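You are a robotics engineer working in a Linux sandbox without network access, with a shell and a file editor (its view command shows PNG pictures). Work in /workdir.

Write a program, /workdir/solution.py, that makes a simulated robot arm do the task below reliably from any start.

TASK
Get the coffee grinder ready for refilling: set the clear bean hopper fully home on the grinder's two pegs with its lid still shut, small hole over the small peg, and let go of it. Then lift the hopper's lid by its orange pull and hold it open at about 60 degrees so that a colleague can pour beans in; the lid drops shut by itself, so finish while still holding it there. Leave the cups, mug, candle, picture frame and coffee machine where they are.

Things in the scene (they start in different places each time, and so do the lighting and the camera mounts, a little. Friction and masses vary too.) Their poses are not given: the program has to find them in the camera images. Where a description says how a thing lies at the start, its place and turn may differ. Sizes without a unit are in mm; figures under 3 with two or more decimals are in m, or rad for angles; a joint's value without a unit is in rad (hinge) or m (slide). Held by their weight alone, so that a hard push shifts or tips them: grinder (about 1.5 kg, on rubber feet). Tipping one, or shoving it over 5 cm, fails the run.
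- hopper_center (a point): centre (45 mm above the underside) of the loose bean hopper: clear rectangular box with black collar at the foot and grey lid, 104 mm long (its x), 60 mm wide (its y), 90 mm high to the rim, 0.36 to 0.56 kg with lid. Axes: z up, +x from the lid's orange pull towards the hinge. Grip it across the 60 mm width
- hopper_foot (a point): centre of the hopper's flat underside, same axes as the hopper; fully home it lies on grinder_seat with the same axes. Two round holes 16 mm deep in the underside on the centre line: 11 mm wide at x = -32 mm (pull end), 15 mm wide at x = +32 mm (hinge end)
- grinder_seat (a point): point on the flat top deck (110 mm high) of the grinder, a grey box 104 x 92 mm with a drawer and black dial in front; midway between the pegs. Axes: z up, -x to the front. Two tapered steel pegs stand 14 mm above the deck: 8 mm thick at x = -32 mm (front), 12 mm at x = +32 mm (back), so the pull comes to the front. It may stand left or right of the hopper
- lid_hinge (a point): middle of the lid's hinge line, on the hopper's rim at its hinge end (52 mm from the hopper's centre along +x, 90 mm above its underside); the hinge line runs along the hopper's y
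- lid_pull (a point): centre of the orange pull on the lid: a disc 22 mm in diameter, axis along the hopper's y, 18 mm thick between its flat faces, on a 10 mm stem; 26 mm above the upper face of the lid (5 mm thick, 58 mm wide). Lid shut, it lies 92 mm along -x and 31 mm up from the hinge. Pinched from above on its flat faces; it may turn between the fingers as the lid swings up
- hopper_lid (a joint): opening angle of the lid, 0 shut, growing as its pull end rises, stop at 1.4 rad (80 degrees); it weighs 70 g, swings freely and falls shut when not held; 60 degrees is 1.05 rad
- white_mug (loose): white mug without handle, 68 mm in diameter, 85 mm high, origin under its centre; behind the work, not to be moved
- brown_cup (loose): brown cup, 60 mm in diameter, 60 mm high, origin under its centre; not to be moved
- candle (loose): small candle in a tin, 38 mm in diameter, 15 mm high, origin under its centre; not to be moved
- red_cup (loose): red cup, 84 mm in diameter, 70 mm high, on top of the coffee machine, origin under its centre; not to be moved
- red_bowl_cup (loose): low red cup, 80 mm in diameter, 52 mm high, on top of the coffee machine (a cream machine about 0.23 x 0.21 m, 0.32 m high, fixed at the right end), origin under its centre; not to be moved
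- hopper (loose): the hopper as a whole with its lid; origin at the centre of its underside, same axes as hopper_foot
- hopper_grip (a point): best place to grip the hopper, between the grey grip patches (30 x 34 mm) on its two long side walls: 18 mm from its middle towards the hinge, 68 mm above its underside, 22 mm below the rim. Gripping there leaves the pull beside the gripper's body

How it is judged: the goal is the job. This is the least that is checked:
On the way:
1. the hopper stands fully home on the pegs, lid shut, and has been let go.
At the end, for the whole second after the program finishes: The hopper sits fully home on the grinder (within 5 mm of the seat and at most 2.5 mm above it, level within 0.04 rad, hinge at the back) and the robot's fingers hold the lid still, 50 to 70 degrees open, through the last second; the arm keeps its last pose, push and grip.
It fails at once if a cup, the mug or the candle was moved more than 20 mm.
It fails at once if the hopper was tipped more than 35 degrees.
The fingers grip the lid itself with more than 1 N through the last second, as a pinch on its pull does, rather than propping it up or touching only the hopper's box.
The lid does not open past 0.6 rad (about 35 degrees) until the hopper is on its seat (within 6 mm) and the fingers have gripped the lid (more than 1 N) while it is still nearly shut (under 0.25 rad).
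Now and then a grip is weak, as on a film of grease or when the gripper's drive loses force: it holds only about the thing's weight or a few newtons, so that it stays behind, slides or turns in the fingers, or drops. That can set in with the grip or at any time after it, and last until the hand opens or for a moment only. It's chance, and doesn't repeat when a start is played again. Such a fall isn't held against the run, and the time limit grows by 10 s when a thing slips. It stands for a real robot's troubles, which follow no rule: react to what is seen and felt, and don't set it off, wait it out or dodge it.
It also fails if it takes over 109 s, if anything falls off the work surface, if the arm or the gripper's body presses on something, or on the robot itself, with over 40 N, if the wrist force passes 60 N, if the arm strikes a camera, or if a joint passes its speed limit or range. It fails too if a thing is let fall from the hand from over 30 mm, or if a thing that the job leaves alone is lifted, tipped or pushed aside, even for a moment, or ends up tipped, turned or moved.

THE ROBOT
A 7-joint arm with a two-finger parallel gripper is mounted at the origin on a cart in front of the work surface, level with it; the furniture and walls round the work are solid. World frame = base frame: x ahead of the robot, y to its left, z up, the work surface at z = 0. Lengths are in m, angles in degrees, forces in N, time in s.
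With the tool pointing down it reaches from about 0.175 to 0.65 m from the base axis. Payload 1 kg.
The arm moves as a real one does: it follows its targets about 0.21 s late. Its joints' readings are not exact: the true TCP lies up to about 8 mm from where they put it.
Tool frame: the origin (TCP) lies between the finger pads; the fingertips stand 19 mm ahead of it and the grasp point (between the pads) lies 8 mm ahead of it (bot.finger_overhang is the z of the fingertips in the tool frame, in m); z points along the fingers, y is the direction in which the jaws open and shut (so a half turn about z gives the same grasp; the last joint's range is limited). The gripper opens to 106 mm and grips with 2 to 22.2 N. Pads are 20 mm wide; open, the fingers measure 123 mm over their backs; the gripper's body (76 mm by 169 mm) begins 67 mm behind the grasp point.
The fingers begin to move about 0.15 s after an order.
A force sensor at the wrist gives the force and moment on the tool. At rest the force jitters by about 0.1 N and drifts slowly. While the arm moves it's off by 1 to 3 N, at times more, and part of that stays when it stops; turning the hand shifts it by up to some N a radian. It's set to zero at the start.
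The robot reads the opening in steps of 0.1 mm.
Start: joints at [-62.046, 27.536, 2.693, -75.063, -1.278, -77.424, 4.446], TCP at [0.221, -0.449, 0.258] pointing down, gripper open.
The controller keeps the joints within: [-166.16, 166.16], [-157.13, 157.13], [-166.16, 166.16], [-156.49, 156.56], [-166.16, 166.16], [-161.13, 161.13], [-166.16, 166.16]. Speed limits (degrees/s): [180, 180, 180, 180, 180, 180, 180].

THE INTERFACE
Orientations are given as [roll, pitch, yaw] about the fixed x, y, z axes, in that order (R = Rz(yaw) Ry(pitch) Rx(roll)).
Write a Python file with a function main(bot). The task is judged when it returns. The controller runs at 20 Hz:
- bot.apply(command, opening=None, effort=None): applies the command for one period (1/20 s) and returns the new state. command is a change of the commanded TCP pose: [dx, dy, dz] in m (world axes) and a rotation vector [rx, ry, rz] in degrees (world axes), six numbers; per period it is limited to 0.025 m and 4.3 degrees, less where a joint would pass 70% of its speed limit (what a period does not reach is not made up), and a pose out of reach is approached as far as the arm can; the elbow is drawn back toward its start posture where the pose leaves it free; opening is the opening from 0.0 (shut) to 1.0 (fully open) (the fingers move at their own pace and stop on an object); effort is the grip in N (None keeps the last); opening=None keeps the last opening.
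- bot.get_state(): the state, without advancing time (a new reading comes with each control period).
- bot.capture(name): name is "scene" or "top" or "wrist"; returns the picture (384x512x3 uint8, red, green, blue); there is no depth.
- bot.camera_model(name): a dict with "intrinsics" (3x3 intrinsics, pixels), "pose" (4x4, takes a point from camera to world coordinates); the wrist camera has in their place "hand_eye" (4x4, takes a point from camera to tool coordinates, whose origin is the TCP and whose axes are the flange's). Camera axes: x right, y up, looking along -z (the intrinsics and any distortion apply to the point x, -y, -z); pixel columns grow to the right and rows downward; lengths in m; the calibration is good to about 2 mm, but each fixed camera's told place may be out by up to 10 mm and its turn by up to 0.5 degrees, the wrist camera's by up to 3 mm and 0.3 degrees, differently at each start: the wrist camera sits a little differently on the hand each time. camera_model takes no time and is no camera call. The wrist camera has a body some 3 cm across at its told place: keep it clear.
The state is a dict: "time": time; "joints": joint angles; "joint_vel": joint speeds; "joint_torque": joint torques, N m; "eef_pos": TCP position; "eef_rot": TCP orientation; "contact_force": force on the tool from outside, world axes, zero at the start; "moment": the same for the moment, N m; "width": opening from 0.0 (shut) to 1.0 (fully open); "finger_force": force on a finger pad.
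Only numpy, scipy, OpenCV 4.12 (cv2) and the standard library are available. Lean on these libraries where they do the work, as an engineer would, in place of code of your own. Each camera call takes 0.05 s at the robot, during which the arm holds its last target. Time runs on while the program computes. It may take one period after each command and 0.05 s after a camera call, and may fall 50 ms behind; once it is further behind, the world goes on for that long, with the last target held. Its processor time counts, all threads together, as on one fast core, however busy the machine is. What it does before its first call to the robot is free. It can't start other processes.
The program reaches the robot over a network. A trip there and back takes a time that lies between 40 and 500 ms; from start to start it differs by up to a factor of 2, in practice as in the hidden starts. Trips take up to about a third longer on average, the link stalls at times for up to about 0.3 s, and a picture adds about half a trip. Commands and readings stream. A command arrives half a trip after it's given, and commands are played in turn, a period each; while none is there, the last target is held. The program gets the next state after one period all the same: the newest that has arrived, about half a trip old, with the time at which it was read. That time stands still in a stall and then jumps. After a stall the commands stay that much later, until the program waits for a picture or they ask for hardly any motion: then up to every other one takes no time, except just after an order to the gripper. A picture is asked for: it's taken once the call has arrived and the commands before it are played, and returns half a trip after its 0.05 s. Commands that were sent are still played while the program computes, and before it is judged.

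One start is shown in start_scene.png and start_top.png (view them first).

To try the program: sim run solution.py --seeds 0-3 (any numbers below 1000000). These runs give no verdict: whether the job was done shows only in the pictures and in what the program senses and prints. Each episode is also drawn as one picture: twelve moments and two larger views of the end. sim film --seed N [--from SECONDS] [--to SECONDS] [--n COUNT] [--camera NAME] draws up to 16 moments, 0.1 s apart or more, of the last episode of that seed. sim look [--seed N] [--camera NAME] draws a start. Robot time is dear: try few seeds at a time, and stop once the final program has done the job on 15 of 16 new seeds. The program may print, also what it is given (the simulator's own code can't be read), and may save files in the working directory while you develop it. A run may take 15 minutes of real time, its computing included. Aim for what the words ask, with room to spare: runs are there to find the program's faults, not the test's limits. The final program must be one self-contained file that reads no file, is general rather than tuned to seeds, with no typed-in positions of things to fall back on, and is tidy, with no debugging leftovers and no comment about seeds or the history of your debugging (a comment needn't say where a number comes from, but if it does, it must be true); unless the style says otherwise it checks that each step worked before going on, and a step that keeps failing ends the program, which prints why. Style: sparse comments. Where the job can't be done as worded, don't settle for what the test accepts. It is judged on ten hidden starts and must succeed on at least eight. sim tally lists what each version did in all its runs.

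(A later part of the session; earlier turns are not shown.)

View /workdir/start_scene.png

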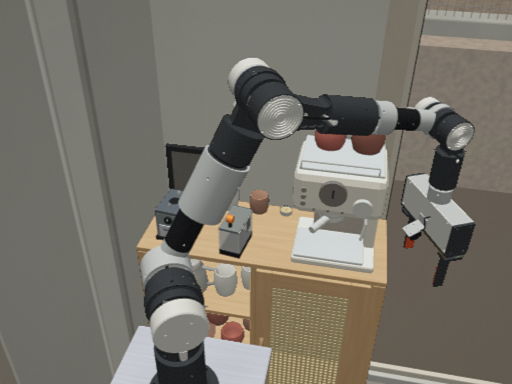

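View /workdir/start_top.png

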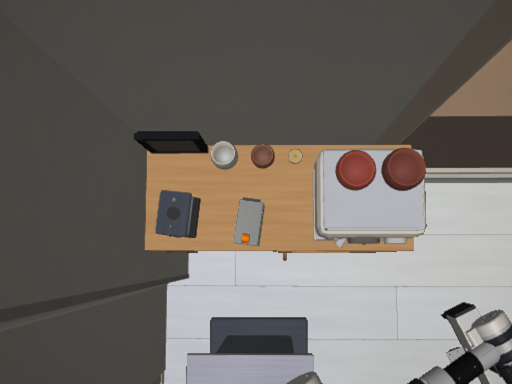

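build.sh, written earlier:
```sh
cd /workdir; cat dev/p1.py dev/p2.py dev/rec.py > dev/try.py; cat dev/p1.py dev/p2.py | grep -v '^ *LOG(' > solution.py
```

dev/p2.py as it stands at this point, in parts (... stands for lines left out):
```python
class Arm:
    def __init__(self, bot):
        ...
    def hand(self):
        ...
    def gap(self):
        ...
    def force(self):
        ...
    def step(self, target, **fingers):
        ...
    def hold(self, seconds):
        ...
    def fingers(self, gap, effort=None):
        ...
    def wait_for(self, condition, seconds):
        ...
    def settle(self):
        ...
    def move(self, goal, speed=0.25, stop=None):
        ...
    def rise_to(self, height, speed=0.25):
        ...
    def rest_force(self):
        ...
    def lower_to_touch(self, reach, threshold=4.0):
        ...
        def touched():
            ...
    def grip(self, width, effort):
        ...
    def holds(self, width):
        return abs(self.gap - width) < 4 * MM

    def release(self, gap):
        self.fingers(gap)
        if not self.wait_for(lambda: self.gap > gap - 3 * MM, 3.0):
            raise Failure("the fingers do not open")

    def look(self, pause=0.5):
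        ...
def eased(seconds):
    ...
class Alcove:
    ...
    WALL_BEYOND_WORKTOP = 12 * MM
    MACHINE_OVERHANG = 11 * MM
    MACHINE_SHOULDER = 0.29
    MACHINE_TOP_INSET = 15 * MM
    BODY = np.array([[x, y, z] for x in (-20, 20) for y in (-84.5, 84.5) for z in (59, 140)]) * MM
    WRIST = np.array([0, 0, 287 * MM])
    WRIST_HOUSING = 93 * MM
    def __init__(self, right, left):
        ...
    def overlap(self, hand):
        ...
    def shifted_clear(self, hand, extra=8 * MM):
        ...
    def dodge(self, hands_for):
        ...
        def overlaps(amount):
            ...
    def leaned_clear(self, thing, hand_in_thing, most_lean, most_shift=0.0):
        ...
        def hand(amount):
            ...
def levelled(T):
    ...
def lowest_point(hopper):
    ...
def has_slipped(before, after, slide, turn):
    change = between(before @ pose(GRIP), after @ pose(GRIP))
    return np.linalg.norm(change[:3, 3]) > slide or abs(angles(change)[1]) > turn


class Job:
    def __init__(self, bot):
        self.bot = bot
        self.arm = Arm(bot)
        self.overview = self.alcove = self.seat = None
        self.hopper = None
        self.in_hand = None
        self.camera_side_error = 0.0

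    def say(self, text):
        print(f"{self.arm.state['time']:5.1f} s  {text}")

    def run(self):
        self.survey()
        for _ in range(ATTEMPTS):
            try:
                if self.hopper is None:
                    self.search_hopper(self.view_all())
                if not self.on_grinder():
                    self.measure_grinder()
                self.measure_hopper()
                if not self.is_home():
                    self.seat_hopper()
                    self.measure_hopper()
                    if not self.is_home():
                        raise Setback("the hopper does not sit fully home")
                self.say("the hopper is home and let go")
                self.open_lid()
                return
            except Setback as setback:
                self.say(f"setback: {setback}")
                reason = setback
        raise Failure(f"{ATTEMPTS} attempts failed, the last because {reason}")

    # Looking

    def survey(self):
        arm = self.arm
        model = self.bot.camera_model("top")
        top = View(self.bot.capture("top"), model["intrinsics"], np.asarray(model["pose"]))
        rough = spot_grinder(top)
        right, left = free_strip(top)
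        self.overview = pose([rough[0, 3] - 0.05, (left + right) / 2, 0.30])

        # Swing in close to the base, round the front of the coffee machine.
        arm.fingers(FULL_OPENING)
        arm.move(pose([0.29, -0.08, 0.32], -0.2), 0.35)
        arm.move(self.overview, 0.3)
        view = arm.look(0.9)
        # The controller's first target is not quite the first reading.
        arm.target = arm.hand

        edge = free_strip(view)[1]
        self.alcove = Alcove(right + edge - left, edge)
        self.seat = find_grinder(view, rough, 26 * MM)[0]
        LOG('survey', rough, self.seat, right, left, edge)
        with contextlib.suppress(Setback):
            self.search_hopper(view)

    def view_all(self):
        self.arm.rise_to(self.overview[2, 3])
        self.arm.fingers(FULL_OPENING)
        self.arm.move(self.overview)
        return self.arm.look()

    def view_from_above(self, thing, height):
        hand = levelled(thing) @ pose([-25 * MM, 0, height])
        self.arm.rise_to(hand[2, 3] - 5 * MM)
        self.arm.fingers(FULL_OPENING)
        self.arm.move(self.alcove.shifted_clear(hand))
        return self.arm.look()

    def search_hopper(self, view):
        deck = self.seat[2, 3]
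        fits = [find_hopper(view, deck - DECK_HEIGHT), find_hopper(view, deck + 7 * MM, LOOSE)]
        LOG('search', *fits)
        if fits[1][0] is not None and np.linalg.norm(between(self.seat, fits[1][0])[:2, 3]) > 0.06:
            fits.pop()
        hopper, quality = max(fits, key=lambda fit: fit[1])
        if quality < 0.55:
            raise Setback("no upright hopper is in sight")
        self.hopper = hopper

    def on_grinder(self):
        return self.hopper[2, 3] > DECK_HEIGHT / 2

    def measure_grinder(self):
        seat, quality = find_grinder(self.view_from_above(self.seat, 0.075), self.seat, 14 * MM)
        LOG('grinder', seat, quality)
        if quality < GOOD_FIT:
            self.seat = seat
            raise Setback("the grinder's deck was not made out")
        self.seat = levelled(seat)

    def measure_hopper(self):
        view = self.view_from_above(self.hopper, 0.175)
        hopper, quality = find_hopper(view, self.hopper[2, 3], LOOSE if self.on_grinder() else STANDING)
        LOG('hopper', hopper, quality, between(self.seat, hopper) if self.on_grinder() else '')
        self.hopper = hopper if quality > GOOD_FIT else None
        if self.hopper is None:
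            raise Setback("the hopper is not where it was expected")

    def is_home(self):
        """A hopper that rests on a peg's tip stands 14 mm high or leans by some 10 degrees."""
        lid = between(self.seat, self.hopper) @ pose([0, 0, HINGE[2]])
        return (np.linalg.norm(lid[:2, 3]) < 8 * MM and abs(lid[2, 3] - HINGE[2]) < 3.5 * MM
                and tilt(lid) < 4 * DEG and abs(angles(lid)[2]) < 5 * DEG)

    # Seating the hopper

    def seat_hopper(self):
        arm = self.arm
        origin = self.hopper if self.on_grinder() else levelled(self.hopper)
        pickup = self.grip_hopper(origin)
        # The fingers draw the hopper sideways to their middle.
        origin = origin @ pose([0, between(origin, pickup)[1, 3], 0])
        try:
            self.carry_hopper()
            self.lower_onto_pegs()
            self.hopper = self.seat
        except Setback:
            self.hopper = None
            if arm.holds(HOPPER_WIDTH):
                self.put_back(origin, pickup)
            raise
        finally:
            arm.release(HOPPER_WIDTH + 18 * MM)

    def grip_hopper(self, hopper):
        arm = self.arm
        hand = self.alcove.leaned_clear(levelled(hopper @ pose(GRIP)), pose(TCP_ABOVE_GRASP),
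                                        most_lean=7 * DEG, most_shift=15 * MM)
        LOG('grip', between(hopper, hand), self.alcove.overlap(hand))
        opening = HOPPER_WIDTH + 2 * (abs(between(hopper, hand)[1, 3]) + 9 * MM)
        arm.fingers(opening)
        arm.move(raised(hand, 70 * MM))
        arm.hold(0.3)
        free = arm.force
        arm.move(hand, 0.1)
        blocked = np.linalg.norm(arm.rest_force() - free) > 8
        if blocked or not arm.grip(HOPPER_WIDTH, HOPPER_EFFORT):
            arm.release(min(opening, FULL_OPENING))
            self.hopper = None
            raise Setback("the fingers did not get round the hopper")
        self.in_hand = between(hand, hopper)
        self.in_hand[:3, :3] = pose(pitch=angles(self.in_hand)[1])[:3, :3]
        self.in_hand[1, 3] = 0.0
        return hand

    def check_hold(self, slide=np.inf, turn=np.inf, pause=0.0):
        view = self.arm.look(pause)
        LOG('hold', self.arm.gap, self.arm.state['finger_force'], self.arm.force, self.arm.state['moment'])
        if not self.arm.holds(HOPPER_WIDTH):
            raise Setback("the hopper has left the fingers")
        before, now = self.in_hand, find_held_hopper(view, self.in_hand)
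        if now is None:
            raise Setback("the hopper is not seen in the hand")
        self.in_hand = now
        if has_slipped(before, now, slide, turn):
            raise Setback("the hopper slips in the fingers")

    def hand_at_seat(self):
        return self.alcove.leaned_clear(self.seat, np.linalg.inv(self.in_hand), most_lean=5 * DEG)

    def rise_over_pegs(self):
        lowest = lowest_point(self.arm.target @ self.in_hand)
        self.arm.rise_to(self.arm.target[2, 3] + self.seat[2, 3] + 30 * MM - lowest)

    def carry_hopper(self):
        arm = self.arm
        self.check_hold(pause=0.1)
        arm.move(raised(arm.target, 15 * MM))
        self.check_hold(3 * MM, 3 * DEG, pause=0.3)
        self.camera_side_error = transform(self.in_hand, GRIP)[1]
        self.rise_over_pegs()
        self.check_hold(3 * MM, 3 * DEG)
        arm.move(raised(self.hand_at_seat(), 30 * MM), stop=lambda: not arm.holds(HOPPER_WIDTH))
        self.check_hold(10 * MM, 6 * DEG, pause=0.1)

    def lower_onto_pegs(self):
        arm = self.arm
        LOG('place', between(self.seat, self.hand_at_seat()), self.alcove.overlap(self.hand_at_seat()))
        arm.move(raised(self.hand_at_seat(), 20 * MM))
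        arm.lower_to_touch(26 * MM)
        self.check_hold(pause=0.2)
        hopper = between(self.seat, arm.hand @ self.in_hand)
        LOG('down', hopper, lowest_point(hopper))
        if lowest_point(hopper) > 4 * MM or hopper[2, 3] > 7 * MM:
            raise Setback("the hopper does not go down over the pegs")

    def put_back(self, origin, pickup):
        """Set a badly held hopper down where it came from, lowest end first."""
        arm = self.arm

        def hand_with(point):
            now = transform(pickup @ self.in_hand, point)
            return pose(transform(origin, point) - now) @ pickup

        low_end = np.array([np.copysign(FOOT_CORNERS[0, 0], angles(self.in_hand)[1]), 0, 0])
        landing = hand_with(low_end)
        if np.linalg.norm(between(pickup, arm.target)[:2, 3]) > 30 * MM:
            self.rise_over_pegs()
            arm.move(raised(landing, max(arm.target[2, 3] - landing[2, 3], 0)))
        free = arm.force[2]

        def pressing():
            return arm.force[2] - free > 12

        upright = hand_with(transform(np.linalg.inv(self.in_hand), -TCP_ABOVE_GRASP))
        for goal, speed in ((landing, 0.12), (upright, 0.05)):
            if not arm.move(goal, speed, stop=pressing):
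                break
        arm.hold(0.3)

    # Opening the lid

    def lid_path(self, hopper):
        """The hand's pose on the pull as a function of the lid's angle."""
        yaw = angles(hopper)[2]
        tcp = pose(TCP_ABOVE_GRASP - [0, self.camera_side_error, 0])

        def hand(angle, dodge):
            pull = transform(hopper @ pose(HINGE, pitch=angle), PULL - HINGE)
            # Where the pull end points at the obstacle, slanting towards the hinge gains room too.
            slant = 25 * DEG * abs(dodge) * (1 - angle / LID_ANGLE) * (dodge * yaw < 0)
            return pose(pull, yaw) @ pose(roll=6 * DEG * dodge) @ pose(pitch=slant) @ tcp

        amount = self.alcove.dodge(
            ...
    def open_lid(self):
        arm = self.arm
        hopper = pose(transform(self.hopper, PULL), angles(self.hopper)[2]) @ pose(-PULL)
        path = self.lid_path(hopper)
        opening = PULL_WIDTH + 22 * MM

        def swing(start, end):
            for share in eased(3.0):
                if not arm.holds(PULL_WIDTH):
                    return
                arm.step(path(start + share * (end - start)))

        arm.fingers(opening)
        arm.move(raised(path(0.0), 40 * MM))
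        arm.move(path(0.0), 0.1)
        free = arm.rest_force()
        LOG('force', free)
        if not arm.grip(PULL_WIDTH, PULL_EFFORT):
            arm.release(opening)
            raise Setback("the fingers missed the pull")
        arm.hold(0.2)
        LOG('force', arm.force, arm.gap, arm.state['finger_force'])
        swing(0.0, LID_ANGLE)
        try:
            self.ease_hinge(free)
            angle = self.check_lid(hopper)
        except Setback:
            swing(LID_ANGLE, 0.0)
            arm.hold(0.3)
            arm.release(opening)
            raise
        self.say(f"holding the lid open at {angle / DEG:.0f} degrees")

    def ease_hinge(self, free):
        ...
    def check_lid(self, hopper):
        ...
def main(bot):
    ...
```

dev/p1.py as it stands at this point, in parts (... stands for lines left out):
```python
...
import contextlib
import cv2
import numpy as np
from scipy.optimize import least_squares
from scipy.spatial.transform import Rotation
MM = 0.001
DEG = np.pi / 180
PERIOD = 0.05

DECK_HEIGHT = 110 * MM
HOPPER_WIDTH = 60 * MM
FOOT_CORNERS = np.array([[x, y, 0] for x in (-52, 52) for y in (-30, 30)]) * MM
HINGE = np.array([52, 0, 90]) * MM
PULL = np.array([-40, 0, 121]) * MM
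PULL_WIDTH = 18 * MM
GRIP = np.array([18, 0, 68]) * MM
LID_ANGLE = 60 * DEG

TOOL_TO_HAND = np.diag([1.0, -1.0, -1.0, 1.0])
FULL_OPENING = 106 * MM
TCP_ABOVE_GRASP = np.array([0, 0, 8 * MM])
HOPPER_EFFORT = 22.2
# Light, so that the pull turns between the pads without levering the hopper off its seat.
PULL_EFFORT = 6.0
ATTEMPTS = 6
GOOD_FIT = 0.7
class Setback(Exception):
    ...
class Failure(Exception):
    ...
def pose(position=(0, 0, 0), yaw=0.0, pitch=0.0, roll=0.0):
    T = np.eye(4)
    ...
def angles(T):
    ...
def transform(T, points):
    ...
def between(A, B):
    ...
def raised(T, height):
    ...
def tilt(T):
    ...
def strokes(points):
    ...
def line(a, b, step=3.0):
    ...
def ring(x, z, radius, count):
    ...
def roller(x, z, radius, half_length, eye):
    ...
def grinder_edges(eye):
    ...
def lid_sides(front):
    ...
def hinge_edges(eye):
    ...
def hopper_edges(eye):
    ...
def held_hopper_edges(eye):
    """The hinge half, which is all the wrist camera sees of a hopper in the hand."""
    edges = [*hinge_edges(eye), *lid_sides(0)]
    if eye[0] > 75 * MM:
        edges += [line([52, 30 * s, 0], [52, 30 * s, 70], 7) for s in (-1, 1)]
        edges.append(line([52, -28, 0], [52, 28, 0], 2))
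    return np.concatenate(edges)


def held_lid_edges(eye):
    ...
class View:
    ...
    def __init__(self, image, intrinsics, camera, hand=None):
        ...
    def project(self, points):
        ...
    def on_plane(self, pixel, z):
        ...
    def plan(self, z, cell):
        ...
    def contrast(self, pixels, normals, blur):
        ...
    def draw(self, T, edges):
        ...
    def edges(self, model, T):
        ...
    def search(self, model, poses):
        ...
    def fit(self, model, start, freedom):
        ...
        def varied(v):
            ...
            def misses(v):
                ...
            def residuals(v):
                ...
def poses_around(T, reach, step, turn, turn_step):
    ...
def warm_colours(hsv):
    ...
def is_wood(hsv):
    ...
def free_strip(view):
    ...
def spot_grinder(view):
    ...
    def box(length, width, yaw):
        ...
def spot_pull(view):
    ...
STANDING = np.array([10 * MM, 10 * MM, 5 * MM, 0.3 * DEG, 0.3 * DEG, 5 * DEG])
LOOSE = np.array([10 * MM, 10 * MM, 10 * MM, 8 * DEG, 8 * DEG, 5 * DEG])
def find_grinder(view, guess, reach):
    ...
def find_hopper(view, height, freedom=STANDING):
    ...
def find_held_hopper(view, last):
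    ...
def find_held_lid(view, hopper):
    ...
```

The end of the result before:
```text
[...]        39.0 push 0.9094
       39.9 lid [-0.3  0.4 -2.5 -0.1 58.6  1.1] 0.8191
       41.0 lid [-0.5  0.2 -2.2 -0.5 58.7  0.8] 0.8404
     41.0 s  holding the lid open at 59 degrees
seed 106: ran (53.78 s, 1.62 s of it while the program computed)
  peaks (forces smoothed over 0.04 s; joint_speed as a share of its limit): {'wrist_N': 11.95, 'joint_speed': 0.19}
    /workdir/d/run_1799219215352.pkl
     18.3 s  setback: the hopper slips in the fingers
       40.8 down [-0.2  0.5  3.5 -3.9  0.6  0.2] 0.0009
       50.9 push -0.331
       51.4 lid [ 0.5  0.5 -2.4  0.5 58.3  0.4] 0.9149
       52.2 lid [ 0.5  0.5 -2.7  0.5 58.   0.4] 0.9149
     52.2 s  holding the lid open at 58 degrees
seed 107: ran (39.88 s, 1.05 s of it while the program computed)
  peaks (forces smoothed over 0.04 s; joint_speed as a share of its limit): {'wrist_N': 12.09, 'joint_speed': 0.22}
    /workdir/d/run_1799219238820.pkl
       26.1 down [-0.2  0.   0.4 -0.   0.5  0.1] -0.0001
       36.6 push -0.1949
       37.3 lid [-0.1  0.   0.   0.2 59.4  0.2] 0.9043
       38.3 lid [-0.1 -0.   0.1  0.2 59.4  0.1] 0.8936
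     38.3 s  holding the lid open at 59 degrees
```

```bash
cd /workdir; awk '/^seed 10[156]: /{p=1} /^seed 10[02347]: /{p=0} p' d/b1.txt | grep -v drawn
```

View /workdir/pics/film_25_101.png

```text
seed 101: ran (60.79 s, 1.68 s of it while the program computed)
  peaks (forces smoothed over 0.04 s; joint_speed as a share of its limit): {'wrist_N': 15.47, 'joint_speed': 0.43}
  printed:
    /workdir/d/run_1799219173081.pkl
       6.2 survey [492.   4. 110.   0.   0.   3.] [485.2   7.3 106.4   0.1  -0.    2.9] -0.163 0.269 0.267
       6.4 search [array([538.9, 205.7,  -4.5,   0.3,   0.8,   8.4]), 0.895] [array([558.5, 148.9, 103.2,  -2.7,  -3.6,   7.2]), 0.4199]
       9.0 grinder [486.    7.7 106.3   0.1  -0.2   2.8] 0.9633
       11.8 hopper [541.2 206.2  -4.9   0.1   0.3   8.4] 0.895 
       11.8 grip [ 18.  -15.8  76.    5.4   0.    0. ] [-0.0001, -0.244]
       16.8 hold 0.0599 13.953 [ 0.15 -1.8   0.02] [-0.33 -0.2  -0.06]
       16.8 held [-18.2  -0.9 -72.3  -0.2   0.5   0.4] 0.9787
       18.4 hold 0.06 13.9503 [-0.68 -2.25 -1.2 ] [-0.42 -0.12 -0.05]
       18.7 held [-19.4  -1.4 -87.1  -0.4   0.8   0.5] 0.9574
     20.5 s  setback: the hopper slips in the fingers
       24.9 search [array([538.6, 194.1,  -4.6,   0.1,   1. ,   8.2]), 0.8785] [array([534.8, 115.5, 114.6,   1.1,   3.8, -42. ]), 0.2044]
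       27.4 grinder [485.5   7.4 106.1  -0.   -0.    2.4] 0.9771
       30.3 hopper [541.8 195.2  -5.5   0.1  -0.    8.6] 0.9669 
       30.3 grip [ 18. -10.  76.   3.   0.   0.] [-0.0007, -0.2444]
       35.4 hold 0.0603 21.9733 [-1.    1.56  3.69] [ 0.55  0.02 -0.09]
       35.4 held [-18.5  -1.9 -74.   -1.4   0.7  -1.2] 0.9645
       37.0 hold 0.0602 21.9894 [-0.67 -1.25 -4.29] [-0.04 -0.1  -0.06]
       37.0 held [-17.3  -1.7 -74.2  -1.3  -0.3  -1.1] 0.9787
       38.9 hold 0.0602 21.9894 [-0.86 -1.23 -4.47] [-0.05 -0.09 -0.07]
       38.9 held [-17.2  -1.6 -73.8  -1.3  -0.2  -1.1] 0.9433
       41.2 hold 0.0602 21.9893 [-0.59 -1.27 -4.43] [-0.01 -0.1  -0.06]
       41.2 held [-17.1  -1.8 -73.9  -1.3  -0.3  -1. ] 0.9362
       41.2 place [17.5  0.4 73.9  1.3  0.3  1. ] [-0.172, -0.0717]
       46.3 hold 0.0601 22.0595 [-0.26  0.04  2.81] [ 0.09 -0.2  -0.12]
       46.3 held [-18.4  -1.7 -74.1  -1.2   0.6  -0.7] 0.9574
       46.3 down [-0.4  0.1  0.5  0.1  0.7  0.3] -0.0003
       50.2 hopper [484.2   8.6 105.4   0.6   0.5   2.3] 0.9392 [-1.3  1.3 -0.7  0.6  0.5 -0.1]
     50.1 s  the hopper is home and let go
       50.2 pinch 0.0 [-0.1675, -0.0863] [-0.1646, -0.0891]
       52.4 force [-0.94 -1.1   0.07]
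       53.4 force [-0.82 -1.08  0.31] 0.018 5.9999
       57.2 push 0.6151
       58.1 force [-1.93 -0.55  0.88] 0.018 6.0
       58.1 lid [ 1.2  0.4 -3.2  1.1 56.7  1. ] 0.9043
       59.2 force [-1.53 -0.37  0.86] 0.018 6.0001
       59.2 lid [ 0.9  0.6 -3.4  0.7 56.8  1.2] 0.9043
     59.2 s  holding the lid open at 57 degrees
seed 105: ran (42.62 s, 1.08 s of it while the program computed)
  peaks (forces smoothed over 0.04 s; joint_speed as a share of its limit): {'wrist_N': 15.33, 'joint_speed': 0.17}
  printed:
    /workdir/d/run_1799219213185.pkl
       6.2 survey [532. 202. 110.   0.   0.   0.] [518.2 195.7 104.7   0.2   0.1   0.4] -0.147 0.286 0.265
       6.4 search [array([488.4, -12.3,  -4.5,  -0.3,   0.2,   1.6]), 0.8232] [array([503. , -23.6, 105. ,  -0.7,  -2.4, -59.2]), 0.221]
       9.1 grinder [519.9 195.9 105.6  -0.5   0.1   0.3] 0.9091
       12.0 hopper [488.4 -11.6  -5.3  -0.1  -0.1   1.6] 0.9558 
       12.0 grip [18.  0. 76.  0.  0.  0.] [-0.1831, -0.0569]
       17.0 hold 0.0599 22.1881 [-1.07  1.07 -1.79] [ 0.43 -0.03 -0.07]
       17.0 held [-17.3  -3.5 -71.9  -0.9   0.6   0.4] 0.8085
       18.5 hold 0.0599 22.1831 [-1.25 -0.58 -4.89] [ 0.03 -0.11 -0.05]
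       18.5 held [-17.6  -2.9 -74.1  -0.1   0.3   0. ] 0.9007
       20.4 hold 0.0599 22.1829 [-1.03 -0.27 -4.78] [ 0.02 -0.1  -0.03]
       20.4 held [-17.6  -2.8 -74.   -0.1   0.3  -0.1] 0.8865
       22.8 hold 0.0599 22.1826 [-1.03 -0.45 -4.84] [-0.13 -0.11 -0.05]
       22.8 held [-17.6  -2.9 -74.   -0.2   0.3  -0.1] 0.8723
       22.8 place [17.2 -3.5 74.1  5.  -0.4  0.1] [-0.0003, -0.2561]
       27.8 hold 0.0599 22.1919 [-0.42  0.05  1.4 ] [-0.04 -0.37 -0.09]
       27.8 held [-18.5  -2.7 -73.7  -0.1   1.1  -0.1] 0.8936
       27.8 down [-0.1  0.4  2.5  4.8  0.6  0.1] -0.0006
       31.8 hopper [519.4 194.6 105.4  -0.5  -0.    0.4] 0.9448 [-0.5 -1.3 -0.2 -0.5 -0.   0.1]
     31.7 s  the hopper is home and let go
       31.8 pinch 1.0 [0.0033, -0.26] [0.0038, -0.267]
       34.1 force [-1.11 -0.46  0.06]
       35.1 force [-0.87 -0.14  0.25] 0.0195 6.0092
       39.0 push 0.9094
       39.8 force [-2.14 -0.29  1.38] 0.0194 6.036
       39.9 lid [-0.3  0.4 -2.5 -0.1 58.6  1.1] 0.8191
       41.0 force [-2.28 -0.24  2.75] 0.0194 6.0603
       41.0 lid [-0.5  0.2 -2.2 -0.5 58.7  0.8] 0.8404
     41.0 s  holding the lid open at 59 degrees
seed 106: ran (53.78 s, 1.62 s of it while the program computed)
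  peaks (forces smoothed over 0.04 s; joint_speed as a share of its limit): {'wrist_N': 11.95, 'joint_speed': 0.19}
  printed:
    /workdir/d/run_1799219215352.pkl
       5.9 survey [528. -82. 110.   0.   0.   0.] [526.9 -76.4 107.3  -0.7   0.   -0.7] -0.167 0.264 0.269
       6.0 search [array([533.3, 189.6,  -3.6,   0.3,   0.2,  -7. ]), 0.7956] [array([554.5, 125.7, 115.4,  -4.6,  -1.4,  -1.3]), 0.4254]
       8.4 grinder [527.5 -76.7 106.   -0.2  -0.5  -0.9] 0.9141
       11.1 hopper [534.1 189.5  -5.1   0.2   0.2  -7.1] 0.9724 
       11.1 grip [18.  -4.7 76.   1.4  0.   0. ] [-0.0004, -0.2399]
       15.3 hold 0.0599 13.7091 [-0.66  0.46  0.81] [0.1  0.02 0.02]
       15.3 held [-17.5  -0.5 -73.9   0.1   0.2   0.1] 0.8865
       16.6 hold 0.0599 22.1986 [-0.77 -0.42 -3.95] [-0.07 -0.07  0.01]
       16.9 held [-18.3  -0.6 -86.2  -0.    0.3   0. ] 0.9078
     18.3 s  setback: the hopper slips in the fingers
       22.2 search [array([533.3, 188. ,  -4.9,   0. ,   0.2,  -7. ]), 0.7238] [array([553.3, 131.9, 110.1,  -2.1,  -0.9,  -1. ]), 0.4144]
       24.6 grinder [527.1 -76.7 105.9   0.4  -0.6  -1. ] 0.9343
       27.2 hopper [534.  187.8  -5.    0.1   0.1  -7.1] 0.9779 
       27.2 grip [18.  -4.1 76.   1.2  0.  -0. ] [-0.0006, -0.2392]
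       31.4 hold 0.0601 22.0735 [0.53 0.96 0.18] [ 0.24 -0.25  0.  ]
       31.4 held [-17.8  -1.9 -74.5  -1.    0.2  -0.1] 0.9007
       32.7 hold 0.06 22.074 [-0.83 -0.55 -3.96] [-0.05 -0.05  0.01]
       32.7 held [-17.4  -1.7 -74.7  -1.   -0.1  -0.3] 0.9362
       34.3 hold 0.06 22.0742 [-0.7  -0.12 -3.81] [-0.05 -0.06  0.01]
       34.3 held [-17.4  -1.7 -74.3  -1.1  -0.1  -0.3] 0.9362
       36.5 hold 0.06 22.0712 [-0.67 -0.34 -3.97] [ 0.1  -0.07  0.01]
       36.5 held [-17.2  -1.8 -74.7  -1.   -0.2  -0.3] 0.9504
       36.5 place [17.5  7.  74.4 -4.   0.3  0.2] [-0.226, 0.0035]
       40.8 hold 0.0599 22.1987 [ 0.9  -1.67  0.15] [-0.1  -0.48 -0.  ]
       40.8 held [-18.3  -0.2 -73.4   0.2   0.5  -0. ] 0.8936
       40.8 down [-0.2  0.5  3.5 -3.9  0.6  0.2] 0.0009
       44.3 hopper [526.1 -76.2 105.3  -0.    0.1  -0.8] 0.8729 [-1.1  0.5 -0.5 -0.   0.1  0.3]
     44.2 s  the hopper is home and let go
       44.3 pinch 0.0 [-0.2509, -0.0023] [-0.2519, -0.0013]
       46.3 force [-0.8  -0.69  0.25]
       47.1 force [-0.96 -0.59  0.26] 0.018 5.9984
       50.9 push -0.331
       51.4 force [-1.6  -0.11  0.13] 0.018 5.9998
       51.4 lid [ 0.5  0.5 -2.4  0.5 58.3  0.4] 0.9149
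       52.2 force [-1.64  0.04  0.27] 0.018 6.0
       52.2 lid [ 0.5  0.5 -2.7  0.5 58.   0.4] 0.9149
     52.2 s  holding the lid open at 58 degrees
```

```text
The path /workdir/pics/film_25_101.png does not exist. Please provide a valid path.
```

```bash
cd /workdir; python3 - <<'E'
s=open('dev/p2.py').read()
def rep(a,b):
    global s
    assert s.count(a)==1,a
    s=s.replace(a,b)
rep("slant = 25 * DEG * abs(dodge) * (1 - angle / LID_ANGLE) * (dodge * yaw < 0)","slant = 25 * DEG * min(2 * abs(dodge), 1) * (1 - angle / LID_ANGLE) * (dodge * yaw < 0)")
rep("roll=6 * DEG * dodge","roll=12 * DEG * dodge")
rep("most_lean=5 * DEG","most_lean=8 * DEG")
rep("hopper[2, 3] > 7 * MM","hopper[2, 3] > 8 * MM")
rep("return abs(self.gap - width) < 4 * MM","return -3 * MM < self.gap - width < 6 * MM")
open('dev/p2.py','w').write(s)
E
sh dev/build.sh
cat > dev/inj.py <<'E'

_ap=_Rec.apply
_S={'n':0,'t':None}
def _apply(s,c,**k):
    st=s.bot.get_state();g=st['width']*106;held=abs(g-60)<2 and st['finger_force']>15;p=st['eef_pos']
    if held and 'y' not in _S:_S['y']=p[1]
    if _S['n']==0 and held and ((MODE=='A' and p[2]>.11) or (MODE=='B' and abs(p[1]-_S['y'])>.09)):
        _S['n']=1;k=dict(k,effort=EFF);print('INJECT',st['time'])
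    if _S['n']<2 and abs(g-18)<2 and p[2]>.27 and st['finger_force']>3 and LIDF:
        _S['n']=2;_S['t']=0;k=dict(k,opening=.26);print('INJECT lid',st['time'])
    elif _S['t'] is not None:
        _S['t']+=1
        if _S['t']==8:k=dict(k,opening=0.)
    return _ap(s,c,**k)
_Rec.apply=_apply
E
(cat dev/try.py; echo "MODE='A';EFF=3.0;LIDF=True"; cat dev/inj.py) > dev/tA.py; (cat dev/try.py; echo "MODE='B';EFF=3.0;LIDF=False"; cat dev/inj.py) > dev/tB.py; sim run dev/tA.py --seeds 100-100;  sim run dev/tB.py --seeds 102-102
```

```text
seed 100: ran (28.83 s, 0.8 s of it while the program computed)
  peaks (forces smoothed over 0.04 s; joint_speed as a share of its limit): {'wrist_N': 6.18, 'joint_speed': 0.29}
  printed:
    /workdir/d/run_1799219317441.pkl
       5.8 survey [530. 128. 110.   0.   0. -12.] [529.1 149.  104.5   0.2  -0.1 -13.6] -0.177 0.256 0.268
       5.9 search [array([544.6, -18.2,  -6.2,  -0.3,   0.4,  14.1]), 0.7956] [array([563. , -12.3, 112.6,  -6.8,   0.2,  13.7]), 0.3204]
       8.4 grinder [529.8 149.2 105.2  -0.1  -0.3 -13.4] 0.9725
       11.0 hopper [545.  -16.7  -5.1  -0.1   0.5  14.1] 0.9779 
       11.0 grip [18.  0. 76.  0.  0.  0.] [-0.1873, -0.0509]
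       15.4 hold 0.0599 22.1983 [ 0.94  0.2  -0.72] [-0.05 -0.03  0.01]
       15.4 held [-17.1   0.  -75.7   0.    0.2  -0. ] 0.9716
       16.8 hold 0.0599 22.1955 [ 0.97  1.14 -5.47] [ 0.05 -0.09 -0.  ]
       16.8 held [-17.1   0.1 -75.5   0.    0.3   0. ] 0.9716
    INJECT 17.6917
       18.5 hold 0.0005 0.0 [ 0.72  0.86 -0.3 ] [ 0.02 -0.    0.  ]
     19.3 s  setback: the hopper has left the fingers
       22.4 search [None, 0.0] [None, 0.0]
     22.4 s  setback: no upright hopper is in sight
       23.7 search [None, 0.0] [None, 0.0]
     23.7 s  setback: no upright hopper is in sight
       24.9 search [None, 0.0] [None, 0.0]
     24.9 s  setback: no upright hopper is in sight
       26.1 search [None, 0.0] [None, 0.0]
     26.1 s  setback: no upright hopper is in sight
       27.4 search [None, 0.0] [None, 0.0]
     27.4 s  setback: no upright hopper is in sight
    Giving up: 6 attempts failed, the last because no upright hopper is in sight
seed 100 drawn, picture: /workdir/pics/film_33_100.png
1 run
seed 102: ran (35.27 s, 0.84 s of it while the program computed)
  peaks (forces smoothed over 0.04 s; joint_speed as a share of its limit): {'wrist_N': 8.03, 'joint_speed': 0.22}
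  printed:
    /workdir/d/run_1799219345257.pkl
       6.1 survey [498. 122. 110.   0.   0.  -3.] [484.  119.2 102.7   0.   -0.2  -5.8] -0.154 0.28 0.265
       6.3 search [array([483.9, -48.8,  -7.5,  -0.2,   0.3,   6.9]), 0.8343] [array([516.9, -13.6, 112.4,   3.5,   1.1, -22.1]), 0.2818]
       8.8 grinder [485.6 119.  103.4  -0.2   0.1  -5.7] 0.9541
       11.5 hopper [484.6 -47.2  -8.3  -0.3   0.    6.4] 0.9669 
       11.5 grip [18.  0. 76.  0.  0. -0.] [-0.2172, -0.0226]
       16.3 hold 0.0599 22.1884 [-0.43 -0.72 -1.79] [-0.07  0.11  0.03]
       16.3 held [-17.8   0.2 -74.7  -0.    0.5  -0.1] 0.8227
       17.8 hold 0.0599 22.1903 [ 0.24  0.05 -4.14] [ 0.01 -0.08 -0.  ]
       17.8 held [-17.7   0.1 -74.3  -0.2   0.5  -0.1] 0.8582
       19.6 hold 0.0599 22.1897 [ 0.41  0.13 -4.11] [ 0.02 -0.08  0.  ]
       19.6 held [-17.7   0.1 -74.3  -0.2   0.5  -0.1] 0.8723
       21.7 hold 0.0599 22.1901 [ 0.21  0.21 -4.18] [ 0.01 -0.07  0.  ]
       21.7 held [-17.7   0.3 -74.3  -0.1   0.5  -0.3] 0.8298
       21.7 place [17.1 -0.3 74.5  0.1 -0.5  0.3] [-0.0552, -0.1849]
    INJECT 21.725
       26.3 hold 0.06 2.9999 [-0.45 -0.07 -3.68] [0.02 0.15 0.  ]
       26.3 held [-18.8   3.  -81.    1.7  -0.4  -0.2] 0.8511
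       26.3 down [-2.3  2.1  7.3  1.7 -0.7  0.1] 0.0058
    Giving up: the fingers do not open
seed 102 drawn, picture: /workdir/pics/film_34_102.png
1 run
```

```bash
cd /workdir; sim film --seed 102 --from 21.5 --to 35 --n 16 --camera wrist; cat > dev/t8.py <<'E'
import pickle,sys,numpy as np
np.set_printoptions(precision=2,suppress=True,linewidth=200)
log=pickle.load(open(sys.argv[1],'rb'))[1]
for c,s in log[::int(sys.argv[4])]:
    if float(sys.argv[2])<s['time']<float(sys.argv[3]):print(round(s['time'],2),c[:3]*1000,s['eef_pos']*1000,s['contact_force'],s['moment'],round(s['width']*106,1),round(s['finger_force'],1))
E
python3 dev/t8.py d/run_1799219345257.pkl 21.5 36 4; ls -t pics | head -2
```

View /workdir/pics/film_33_100.png

```text
picture: /workdir/pics/part_2_102.png
21.77 [ 0.   -0.   -0.55] [502.52 116.23 207.94] [ 0.23  0.08 -4.1 ] [-0.01 -0.06 -0.  ] 59.9 22.2
21.98 [ 0.   -0.01 -1.94] [502.53 116.81 207.83] [ 0.24  0.11 -3.93] [ 0.   -0.07 -0.  ] 59.9 22.2
22.18 [0. 0. 0.] [502.55 116.89 207.83] [ 0.2  -0.01 -4.  ] [-0.   -0.07  0.01] 59.9 22.2
22.38 [0. 0. 0.] [502.56 116.9  207.99] [-0.32 -0.09 -2.8 ] [-0.01  0.12  0.  ] 60.0 3.0
22.58 [0. 0. 0.] [505.03 116.98 204.31] [ 1.55 -0.13 -0.8 ] [-0.04 -0.17  0.  ] 60.0 3.0
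22.78 [0. 0. 0.] [501.28 117.12 197.95] [-0.39 -0.33 -3.25] [ 0.02  0.17 -0.  ] 60.0 3.0
22.98 [0. 0. 0.] [501.6  117.29 196.92] [-0.18  0.27 -3.17] [ 0.03  0.09 -0.01] 60.0 3.0
23.18 [0. 0. 0.] [501.81 117.33 196.77] [-0.01  0.23 -2.7 ] [ 0.04  0.06 -0.01] 60.0 3.0
23.38 [0. 0. 0.] [501.75 117.32 196.88] [-0.31  0.2  -3.18] [ 0.05  0.08 -0.01] 60.0 3.0
23.57 [0. 0. 0.] [502.15 117.19 197.5 ] [-0.33  0.12 -3.32] [ 0.07  0.11 -0.02] 60.0 3.0
23.77 [ 0.   0.  -0.6] [502.33 117.1  197.72] [-0.65  0.23 -3.61] [ 0.08  0.13 -0.02] 60.0 3.0
23.98 [ 0.   0.  -0.6] [502.44 117.05 197.81] [-0.5   0.24 -3.56] [ 0.09  0.13 -0.02] 60.0 3.0
24.18 [ 0.   0.  -0.6] [502.45 117.05 197.81] [-0.54  0.33 -3.68] [ 0.09  0.15 -0.01] 60.0 3.0
24.38 [ 0.   0.  -0.6] [502.79 117.04 197.87] [-0.47  0.44 -3.52] [ 0.09  0.14 -0.02] 60.0 3.0
24.57 [ 0.   0.  -0.6] [503.79 116.98 197.66] [-0.38  0.04 -2.7 ] [ 0.03  0.11 -0.  ] 60.0 3.0
24.77 [ 0.   0.  -0.6] [505.23 116.86 196.02] [ 1.82  0.04 -0.79] [-0.02 -0.22  0.01] 60.0 3.0
24.98 [ 0.   0.  -0.6] [505.28 116.63 193.12] [2.4  0.21 0.52] [-0.03 -0.47  0.01] 60.0 3.0
25.18 [0.   0.   2.04] [503.89 117.17 190.72] [1.68 1.1  3.03] [ 0.11 -0.31  0.03] 60.1 3.0
25.38 [0.   0.   0.58] [502.14 117.33 186.51] [0.18 0.9  3.27] [ 0.12 -0.1   0.03] 60.1 3.0
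25.57 [0. 0. 0.] [501.92 117.33 183.77] [0.14 0.73 3.47] [ 0.13 -0.02  0.03] 60.1 3.0
26.54 [0.   0.   3.21] [502.   116.65 192.44] [-0.53 -0.25 -3.55] [0.   0.15 0.  ] 60.0 3.0
26.74 [0.   0.   2.64] [502.34 116.8  192.64] [-0.61  0.02 -3.74] [-0.01  0.15 -0.  ] 60.0 3.0
26.94 [ 0.02 -2.23  0.  ] [502.49 116.86 192.76] [-0.53  0.05 -3.84] [-0.01  0.15  0.01] 60.0 3.0
27.14 [ 0.05 -6.8   0.  ] [502.56 116.93 198.05] [-0.75  0.18 -4.28] [-0.02  0.13  0.  ] 60.0 3.0
27.34 [ 0.07 -9.34  0.  ] [502.81 117.03 209.7 ] [-0.37  0.02 -3.44] [-0.    0.15  0.  ] 60.0 3.0
27.55 [ 0.07 -9.84  0.  ] [503.08 116.04 215.63] [ 0.03  0.81 -3.08] [ 0.14  0.06 -0.02] 60.0 3.0
27.73 [ 0.06 -8.32  0.  ] [505.79 103.6  218.64] [ 1.02  1.81 -0.76] [ 0.4  -0.26 -0.06] 59.8 3.0
27.93 [ 0.03 -4.77  0.  ] [506.27  71.71 222.98] [-0.52 -1.27  6.6 ] [-0.16  0.34 -0.01] 23.7 4.1
28.15 [ 0.    0.   -0.31] [505.7   30.77 219.66] [-0.5   0.65  0.38] [ 0.01  0.02 -0.  ] 2.7 0.0
28.35 [ 0.    0.   -2.48] [505.78  -6.24 219.29] [-0.15 -0.78 -0.37] [-0.01 -0.01  0.  ] 0.5 0.0
28.55 [ 0.    0.   -4.11] [504.7  -35.45 219.69] [-0.57 -0.75 -0.04] [-0.02 -0.01 -0.  ] 0.5 0.0
28.74 [ 0.    0.   -5.19] [504.25 -47.21 218.35] [ 0.24 -0.51  0.07] [-0.01 -0.01  0.  ] 0.5 0.0
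28.94 [ 0.    0.   -5.74] [504.97 -47.78 213.3 ] [ 0.09 -0.33  0.24] [ 0.01 -0.01  0.01] 0.5 0.0
29.15 [ 0.    0.   -5.74] [504.26 -48.23 199.86] [ 0.31 -0.08  0.58] [ 0.01 -0.01 -0.  ] 0.5 0.0
29.34 [ 0.    0.   -5.19] [504.01 -48.34 182.82] [-0.24  0.25 -0.78] [ 0.02 -0.01 -0.  ] 0.5 0.0
29.54 [ 0.    0.   -4.11] [503.94 -48.26 161.61] [ 0.19 -0.16 -0.26] [ 0.01 -0.01  0.01] 0.5 0.0
29.75 [ 0.    0.   -2.48] [503.92 -48.2  137.89] [ 0.07 -0.25 -0.41] [ 0.01 -0.01 -0.  ] 0.5 0.0
29.94 [ 0.    0.   -0.31] [503.89 -48.19 116.63] [ 0.16 -0.26 -0.24] [ 0.02 -0.02  0.  ] 0.5 0.0
30.15 [ 0.04  0.38 -0.07] [503.82 -48.2   96.43] [ 0.1   0.03 -0.09] [ 0.02 -0.01 -0.01] 0.5 0.0
30.34 [0. 0. 0.] [503.74 -48.21  82.55] [ 0.5  -0.11 -0.35] [ 0.01 -0.01 -0.01] 0.5 0.0
30.55 [0. 0. 0.] [503.69 -48.21  74.85] [-0.2   0.03 -0.03] [ 0.01 -0.01  0.  ] 0.5 0.0
30.75 [0. 0. 0.] [503.76 -47.64  74.15] [-0.93 -0.69  3.08] [-0.09  0.23  0.  ] 0.5 1.6
30.93 [0. 0. 0.] [503.73 -47.5   74.09] [-2.   -1.38  5.64] [-0.2   0.44  0.01] 0.5 2.8
31.14 [0. 0. 0.] [503.94 -47.75  74.11] [-1.78 -1.46  6.15] [-0.17  0.4   0.01] 12.6 3.0
31.35 [0. 0. 0.] [504.67 -52.27  74.38] [-0.21 -5.56  4.85] [-1.01  0.06  0.02] 39.0 5.3
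31.55 [0. 0. 0.] [504.7  -52.52  74.41] [ 0.13 -5.82  4.42] [-1.1   0.03  0.03] 39.5 5.1
31.75 [0. 0. 0.] [504.7  -52.64  74.4 ] [-0.09 -6.28  4.75] [-1.08  0.02  0.03] 39.8 5.3
31.94 [0. 0. 0.] [504.7  -52.75  74.4 ] [-0.   -6.16  4.85] [-1.08  0.01  0.03] 40.0 5.3
32.15 [0. 0. 0.] [504.69 -52.71  74.39] [ 0.17 -6.18  4.81] [-1.07  0.    0.03] 39.9 5.3
32.34 [0. 0. 0.] [504.69 -52.67  74.39] [ 0.2  -6.15  4.85] [-1.07 -0.01  0.03] 39.8 5.3
32.54 [0. 0. 0.] [504.68 -52.65  74.39] [ 0.21 -6.01  4.95] [-1.06 -0.01  0.03] 39.8 5.3
32.74 [0. 0. 0.] [504.68 -52.64  74.39] [ 0.21 -6.06  4.9 ] [-1.06 -0.02  0.03] 39.7 5.4
32.94 [0. 0. 0.] [504.67 -52.63  74.39] [ 0.33 -6.09  5.01] [-1.06 -0.03  0.03] 39.7 5.4
33.14 [0. 0. 0.] [504.67 -52.62  74.39] [ 0.34 -6.11  5.02] [-1.06 -0.05  0.03] 39.7 5.4
33.35 [0. 0. 0.] [504.67 -52.61  74.39] [ 0.35 -6.13  5.02] [-1.06 -0.05  0.02] 39.7 5.4
part_2_102.png
film_34_102.png
```

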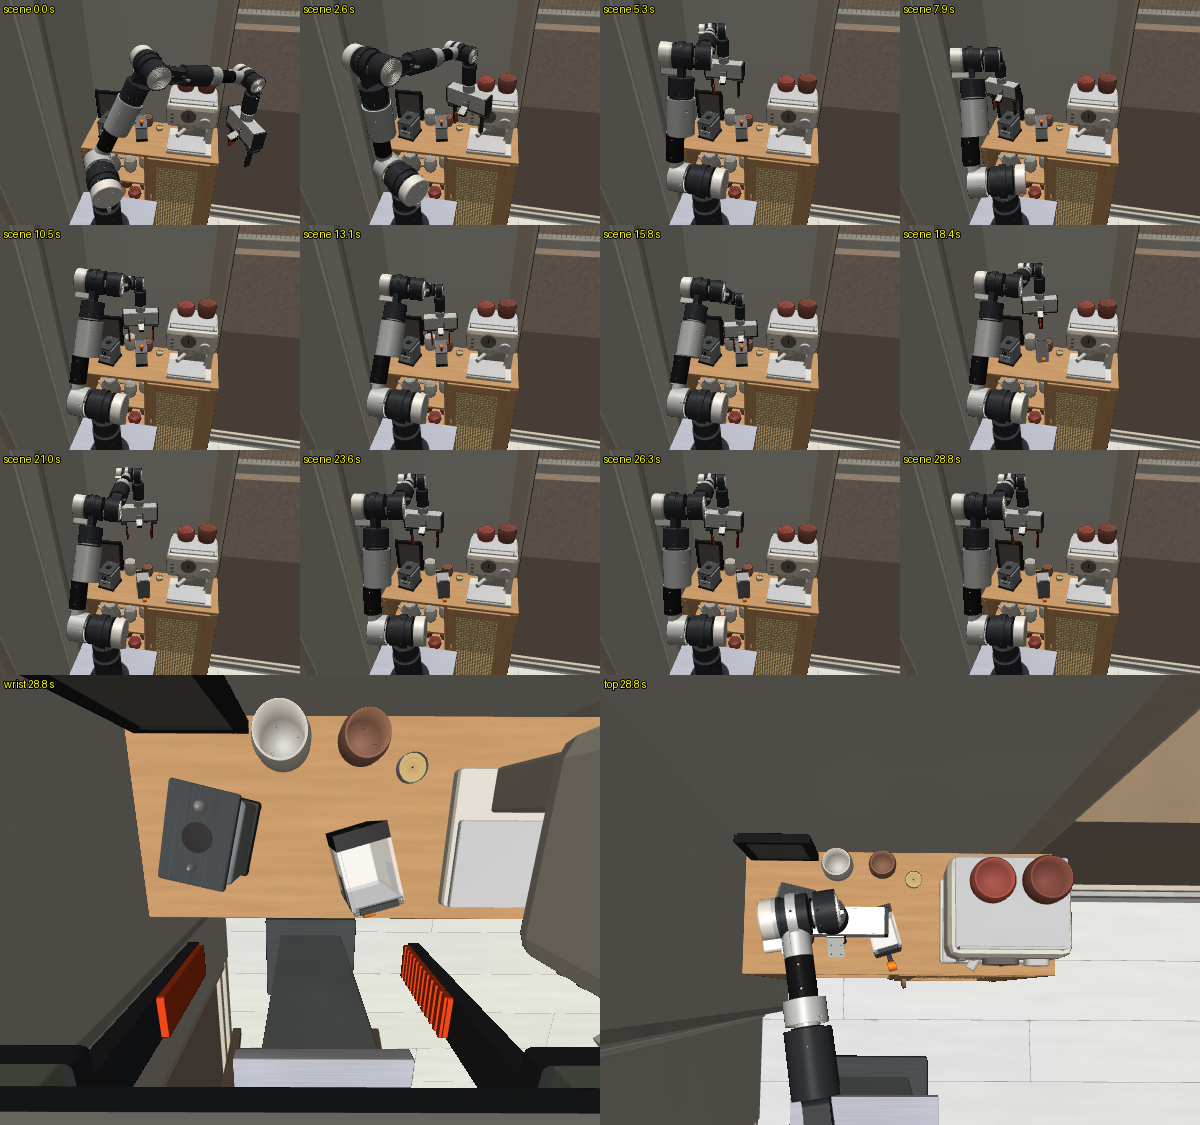

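```bash
cd /workdir; python3 - <<'E'
def rep(a,b):
    global s
    assert s.count(a)==1,a
    s=s.replace(a,b)
s=open('dev/p1.py').read()
rep("GRIP = np.array([18, 0, 68]) * MM\n","# Nearly above the centre of mass, so that the hopper hangs almost level even in a weak grip.\nGRIP = np.array([7, 0, 72]) * MM\n")
rep("*lid_sides(0)]","*lid_sides(-10)]")
rep("eye[0] > 75 * MM","eye[0] > 72 * MM")
open('dev/p1.py','w').write(s)
s=open('dev/p2.py').read()
rep('''        self.fingers(gap)
        if not self.wait_for(lambda: self.gap > gap - 3 * MM, 3.0):
            raise Failure("the fingers do not open")
''','''        gap = min(gap, FULL_OPENING)
        self.fingers(gap, HOPPER_EFFORT)
        if not self.wait_for(lambda: self.gap > gap - 6 * MM, 4.0):
            raise Failure("the fingers do not open")
''')
rep("arm.release(min(opening, FULL_OPENING))","arm.release(opening)")
rep("self.check_hold(10 * MM, 6 * DEG, pause=0.1)","self.check_hold(15 * MM, 12 * DEG, pause=0.1)")
a=s.index("        arm.lower_to_touch(26 * MM)");b=s.index("    def put_back")
s=s[:a]+'''        height = 20 * MM
        for _ in range(3):
            arm.lower_to_touch(height + 6 * MM)
            self.check_hold(pause=0.2)
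            hopper = between(self.seat, arm.hand @ self.in_hand)
            height = lowest_point(hopper)
            LOG('down', hopper, height)
            if height < 3 * MM:
                return
        if height > 9 * MM:
            raise Setback("the hopper does not go down over the pegs")

'''+s[b:]
a=s.index("        if np.linalg.norm(between(pickup, arm.target)");b=s.index("    # Opening the lid")
s=s[:a]+'''        upright = hand_with(transform(np.linalg.inv(self.in_hand), -TCP_ABOVE_GRASP))
        legs = [(landing, 0.12), (upright, 0.05)]
        if np.linalg.norm(between(pickup, arm.target)[:2, 3]) > 30 * MM:
            self.rise_over_pegs()
            legs.insert(0, (raised(landing, max(arm.target[2, 3] - landing[2, 3], 0)), 0.2))

        def landed_or_lost():
            return arm.force[2] > 8 or not arm.holds(HOPPER_WIDTH)

        for goal, speed in legs:
            if not arm.move(goal, speed, stop=landed_or_lost):
                break
        arm.hold(0.3)

'''+s[b:]
open('dev/p2.py','w').write(s)
E
sh dev/build.sh
(cat dev/try.py; echo "MODE='A';EFF=3.0;LIDF=True"; cat dev/inj.py) > dev/tA.py; (cat dev/try.py; echo "MODE='B';EFF=2.5;LIDF=True"; cat dev/inj.py) > dev/tB.py; sim run dev/tA.py --seeds 100-100;  sim run dev/tB.py --seeds 102-102
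```

```text
seed 100: ran (63.91 s, 1.47 s of it while the program computed)
  peaks (forces smoothed over 0.04 s; joint_speed as a share of its limit): {'wrist_N': 12.18, 'joint_speed': 0.32}
  printed:
    /workdir/d/run_1799219484576.pkl
       5.8 survey [530. 128. 110.   0.   0. -12.] [529.1 149.  104.5   0.2  -0.1 -13.5] -0.177 0.256 0.268
       5.9 search [array([544.4, -17.4,  -4.8,  -0.1,   0.5,  13.9]), 0.8122] [array([563.3, -12. , 112.3,  -6.6,  -0. ,  13.8]), 0.3204]
       8.4 grinder [529.8 149.2 105.2  -0.1  -0.3 -13.4] 0.9771
       11.0 hopper [545.1 -16.6  -5.2   0.    0.5  14. ] 0.9779 
       11.0 grip [ 7. -0. 80.  0.  0.  0.] [-0.1899, -0.0483]
       15.4 hold 0.0599 22.1986 [ 1.03  0.06 -0.58] [-0.09 -0.06  0.02]
       15.4 held [ -6.6   0.3 -79.6   0.1   0.5  -0.2] 0.8725
       16.7 hold 0.0599 22.1967 [ 0.94  1.26 -5.55] [ 0.04 -0.03  0.01]
       16.7 held [ -6.5  -0.  -79.2  -0.1   0.5  -0.1] 0.9195
    INJECT 17.5833
       18.4 hold 0.0005 0.0 [0.6  1.   0.11] [ 0.03 -0.02  0.  ]
     19.3 s  setback: the hopper has left the fingers
       22.5 search [array([566.1, -15.1,  -4.9,  -0.2,   0.6,  21.5]), 0.8453] [array([577.8,  27.9, 115.7,   2. ,  -1.3,  35.1]), 0.232]
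       25.1 grinder [529.8 149.8 104.9  -0.1  -0.4 -13.3] 0.9679
       27.7 hopper [568.4 -13.9  -5.    0.1  -0.1  21.5] 0.989 
       27.7 grip [ 7.  0. 80.  0.  0.  0.] [-0.1864, -0.0527]
       32.0 hold 0.0599 22.1964 [ 0.8  -0.15 -1.19] [-0.14  0.03  0.04]
       32.0 held [ -7.3   0.9 -79.4   0.5   0.6  -0. ] 0.9463
       33.4 hold 0.0599 22.1934 [ 0.89  1.09 -5.29] [ 0.02 -0.03  0.  ]
       33.4 held [ -6.6  -0.1 -79.4  -0.1   0.2   0.1] 0.8993
       35.1 hold 0.0599 22.1931 [ 0.89  1.15 -5.4 ] [ 0.05 -0.02  0.  ]
       35.1 held [ -6.7   0.3 -80.    0.2   0.2   0. ] 0.9329
       37.0 hold 0.0599 22.1935 [ 0.62  0.4  -5.38] [-0.03 -0.02  0.  ]
       37.0 held [ -6.6   0.5 -79.6   0.3   0.2   0.1] 0.9329
       37.0 place [ 6.4 -0.  79.7 -0.3 -0.2 -0.1] [-0.0249, -0.2118]
       41.6 hold 0.0599 22.1994 [-0.34  1.25  3.07] [-0.09  0.08  0.01]
       41.6 held [ -7.5   0.4 -79.8   0.2   0.7  -0.2] 0.8859
       41.6 down [-0.3  0.  -0.1 -0.1  0.4 -0.2] -0.0006
       45.0 hopper [530.1 148.6 105.5  -0.7  -0.2 -13.4] 0.9669 [ 0.6 -1.1  0.6 -0.7 -0.2 -0. ]
     44.9 s  the hopper is home and let go
       45.0 pinch 0.0 [-0.0157, -0.2374] [-0.0326, -0.2206]
       47.0 force [0.75 0.52 0.27]
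       47.9 force [0.75 0.54 0.46] 0.018 5.9955
    INJECT lid 49.8083
       51.0 force [ 0.34  0.43 -0.03] 0.0005 0.0
     52.0 s  setback: the fingers have lost their hold on the pull
       54.0 hopper [529.5 148.7 104.9  -0.6   0.1 -13.2] 0.9669 [-0.1 -1.1 -0.  -0.6  0.1  0.1]
     53.9 s  the hopper is home and let go
       54.0 pinch 0.0 [-0.0159, -0.2372] [-0.0325, -0.2206]
       56.1 force [0.67 0.6  0.19]
       57.0 force [0.73 0.92 0.38] 0.018 6.0017
       60.8 push 1.0205
       61.4 force [-0.14  1.65  1.44] 0.018 6.0002
       61.5 lid [ 0.6 -0.4 -1.3 -0.6 57.6 -0.5] 0.883
       62.4 force [-0.04  1.78  1.75] 0.018 6.0003
       62.4 lid [ 0.4 -0.4 -1.3  0.7 57.8 -0.4] 0.8723
     62.4 s  holding the lid open at 58 degrees
seed 100 drawn, picture: /workdir/pics/film_35_100.png
1 run
seed 102: ran (50.0 s, 1.43 s of it while the program computed)
  peaks (forces smoothed over 0.04 s; joint_speed as a share of its limit): {'wrist_N': 4.51, 'joint_speed': 0.22}
  printed:
    /workdir/d/run_1799219546528.pkl
       6.1 survey [498. 122. 110.   0.   0.  -3.] [484.  119.2 102.7   0.   -0.2  -5.8] -0.154 0.28 0.265
       6.3 search [array([483.9, -48.8,  -7.5,  -0.2,   0.3,   6.9]), 0.8343] [array([516.9, -13.6, 112.4,   3.5,   1.1, -22.1]), 0.2818]
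       8.8 grinder [485.5 119.  103.3  -0.1   0.1  -5.7] 0.9495
       11.5 hopper [484.6 -47.4  -8.2  -0.3   0.    6.5] 0.9669 
       11.5 grip [ 7.  0. 80.  0.  0.  0.] [-0.2186, -0.0212]
       16.2 hold 0.0599 22.1825 [-0.22 -0.35 -1.36] [ 0.01  0.07 -0.01]
       16.2 held [ -7.3   0.3 -78.6  -0.    0.7  -0.3] 0.8658
       17.7 hold 0.0599 22.1802 [ 0.27  0.02 -3.99] [ 0.01 -0.03 -0.01]
       17.7 held [ -7.3   0.3 -78.5  -0.    0.7  -0.2] 0.8456
       19.6 hold 0.0599 22.1803 [ 0.39  0.06 -4.03] [ 0.02 -0.03  0.  ]
       19.6 held [ -7.3   0.4 -78.5   0.    0.7  -0.2] 0.8591
       21.6 hold 0.0599 22.1802 [ 0.33  0.   -3.97] [ 0.02 -0.02  0.  ]
       21.6 held [ -7.3   0.2 -78.7  -0.1   0.7  -0.5] 0.8926
       21.6 place [ 6.4 -0.3 78.7  0.1 -0.7  0.5] [-0.0542, -0.186]
    INJECT 21.65
       25.6 hold 0.06 2.4987 [-0.36  0.12 -2.98] [ 0.04  0.07 -0.03]
       25.9 held [  2.5   1.1 -98.2   0.8  -5.7   0. ] 0.7047
       25.9 down [ 8.6  0.2 -1.3  0.8 -6.1  0.5] -0.0073
       29.4 hopper [485.2 117.7 102.4  -0.4  -0.2  -5. ] 0.9613 [-0.2 -1.4 -0.9 -0.4 -0.2  0.7]
     29.3 s  the hopper is home and let go
       29.4 pinch 0.0 [-0.0501, -0.2049] [-0.0565, -0.1986]
       31.5 force [ 0.2  -0.13  0.02]
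       32.5 force [0.19 0.16 0.14] 0.018 6.0008
    INJECT lid 34.6583
       36.1 force [-0.17  0.07 -0.1 ] 0.0005 0.0
     37.2 s  setback: the fingers have lost their hold on the pull
       39.4 hopper [484.6 117.3 102.1  -0.7   0.1  -4.7] 0.9724 [-0.8 -1.8 -1.2 -0.7  0.1  0.9]
     39.3 s  the hopper is home and let go
       39.4 pinch 0.0 [-0.0503, -0.2048] [-0.0563, -0.1988]
       41.7 force [-0.04 -0.24  0.03]
       42.7 force [0.11 0.04 0.19] 0.018 6.0008
       46.5 push -0.9537
       47.3 force [-0.59  0.47 -0.7 ] 0.018 6.0001
       47.4 lid [-0.3 -0.6 -1.1 -0.5 60.1 -0.5] 0.8511
       48.4 force [ 0.01  0.34 -1.66] 0.018 6.0001
       48.5 lid [-0.4 -0.6 -1.1 -0.4 60.1 -0.4] 0.8511
     48.4 s  holding the lid open at 60 degrees
seed 102 drawn, picture: /workdir/pics/film_36_102.png
1 run
```

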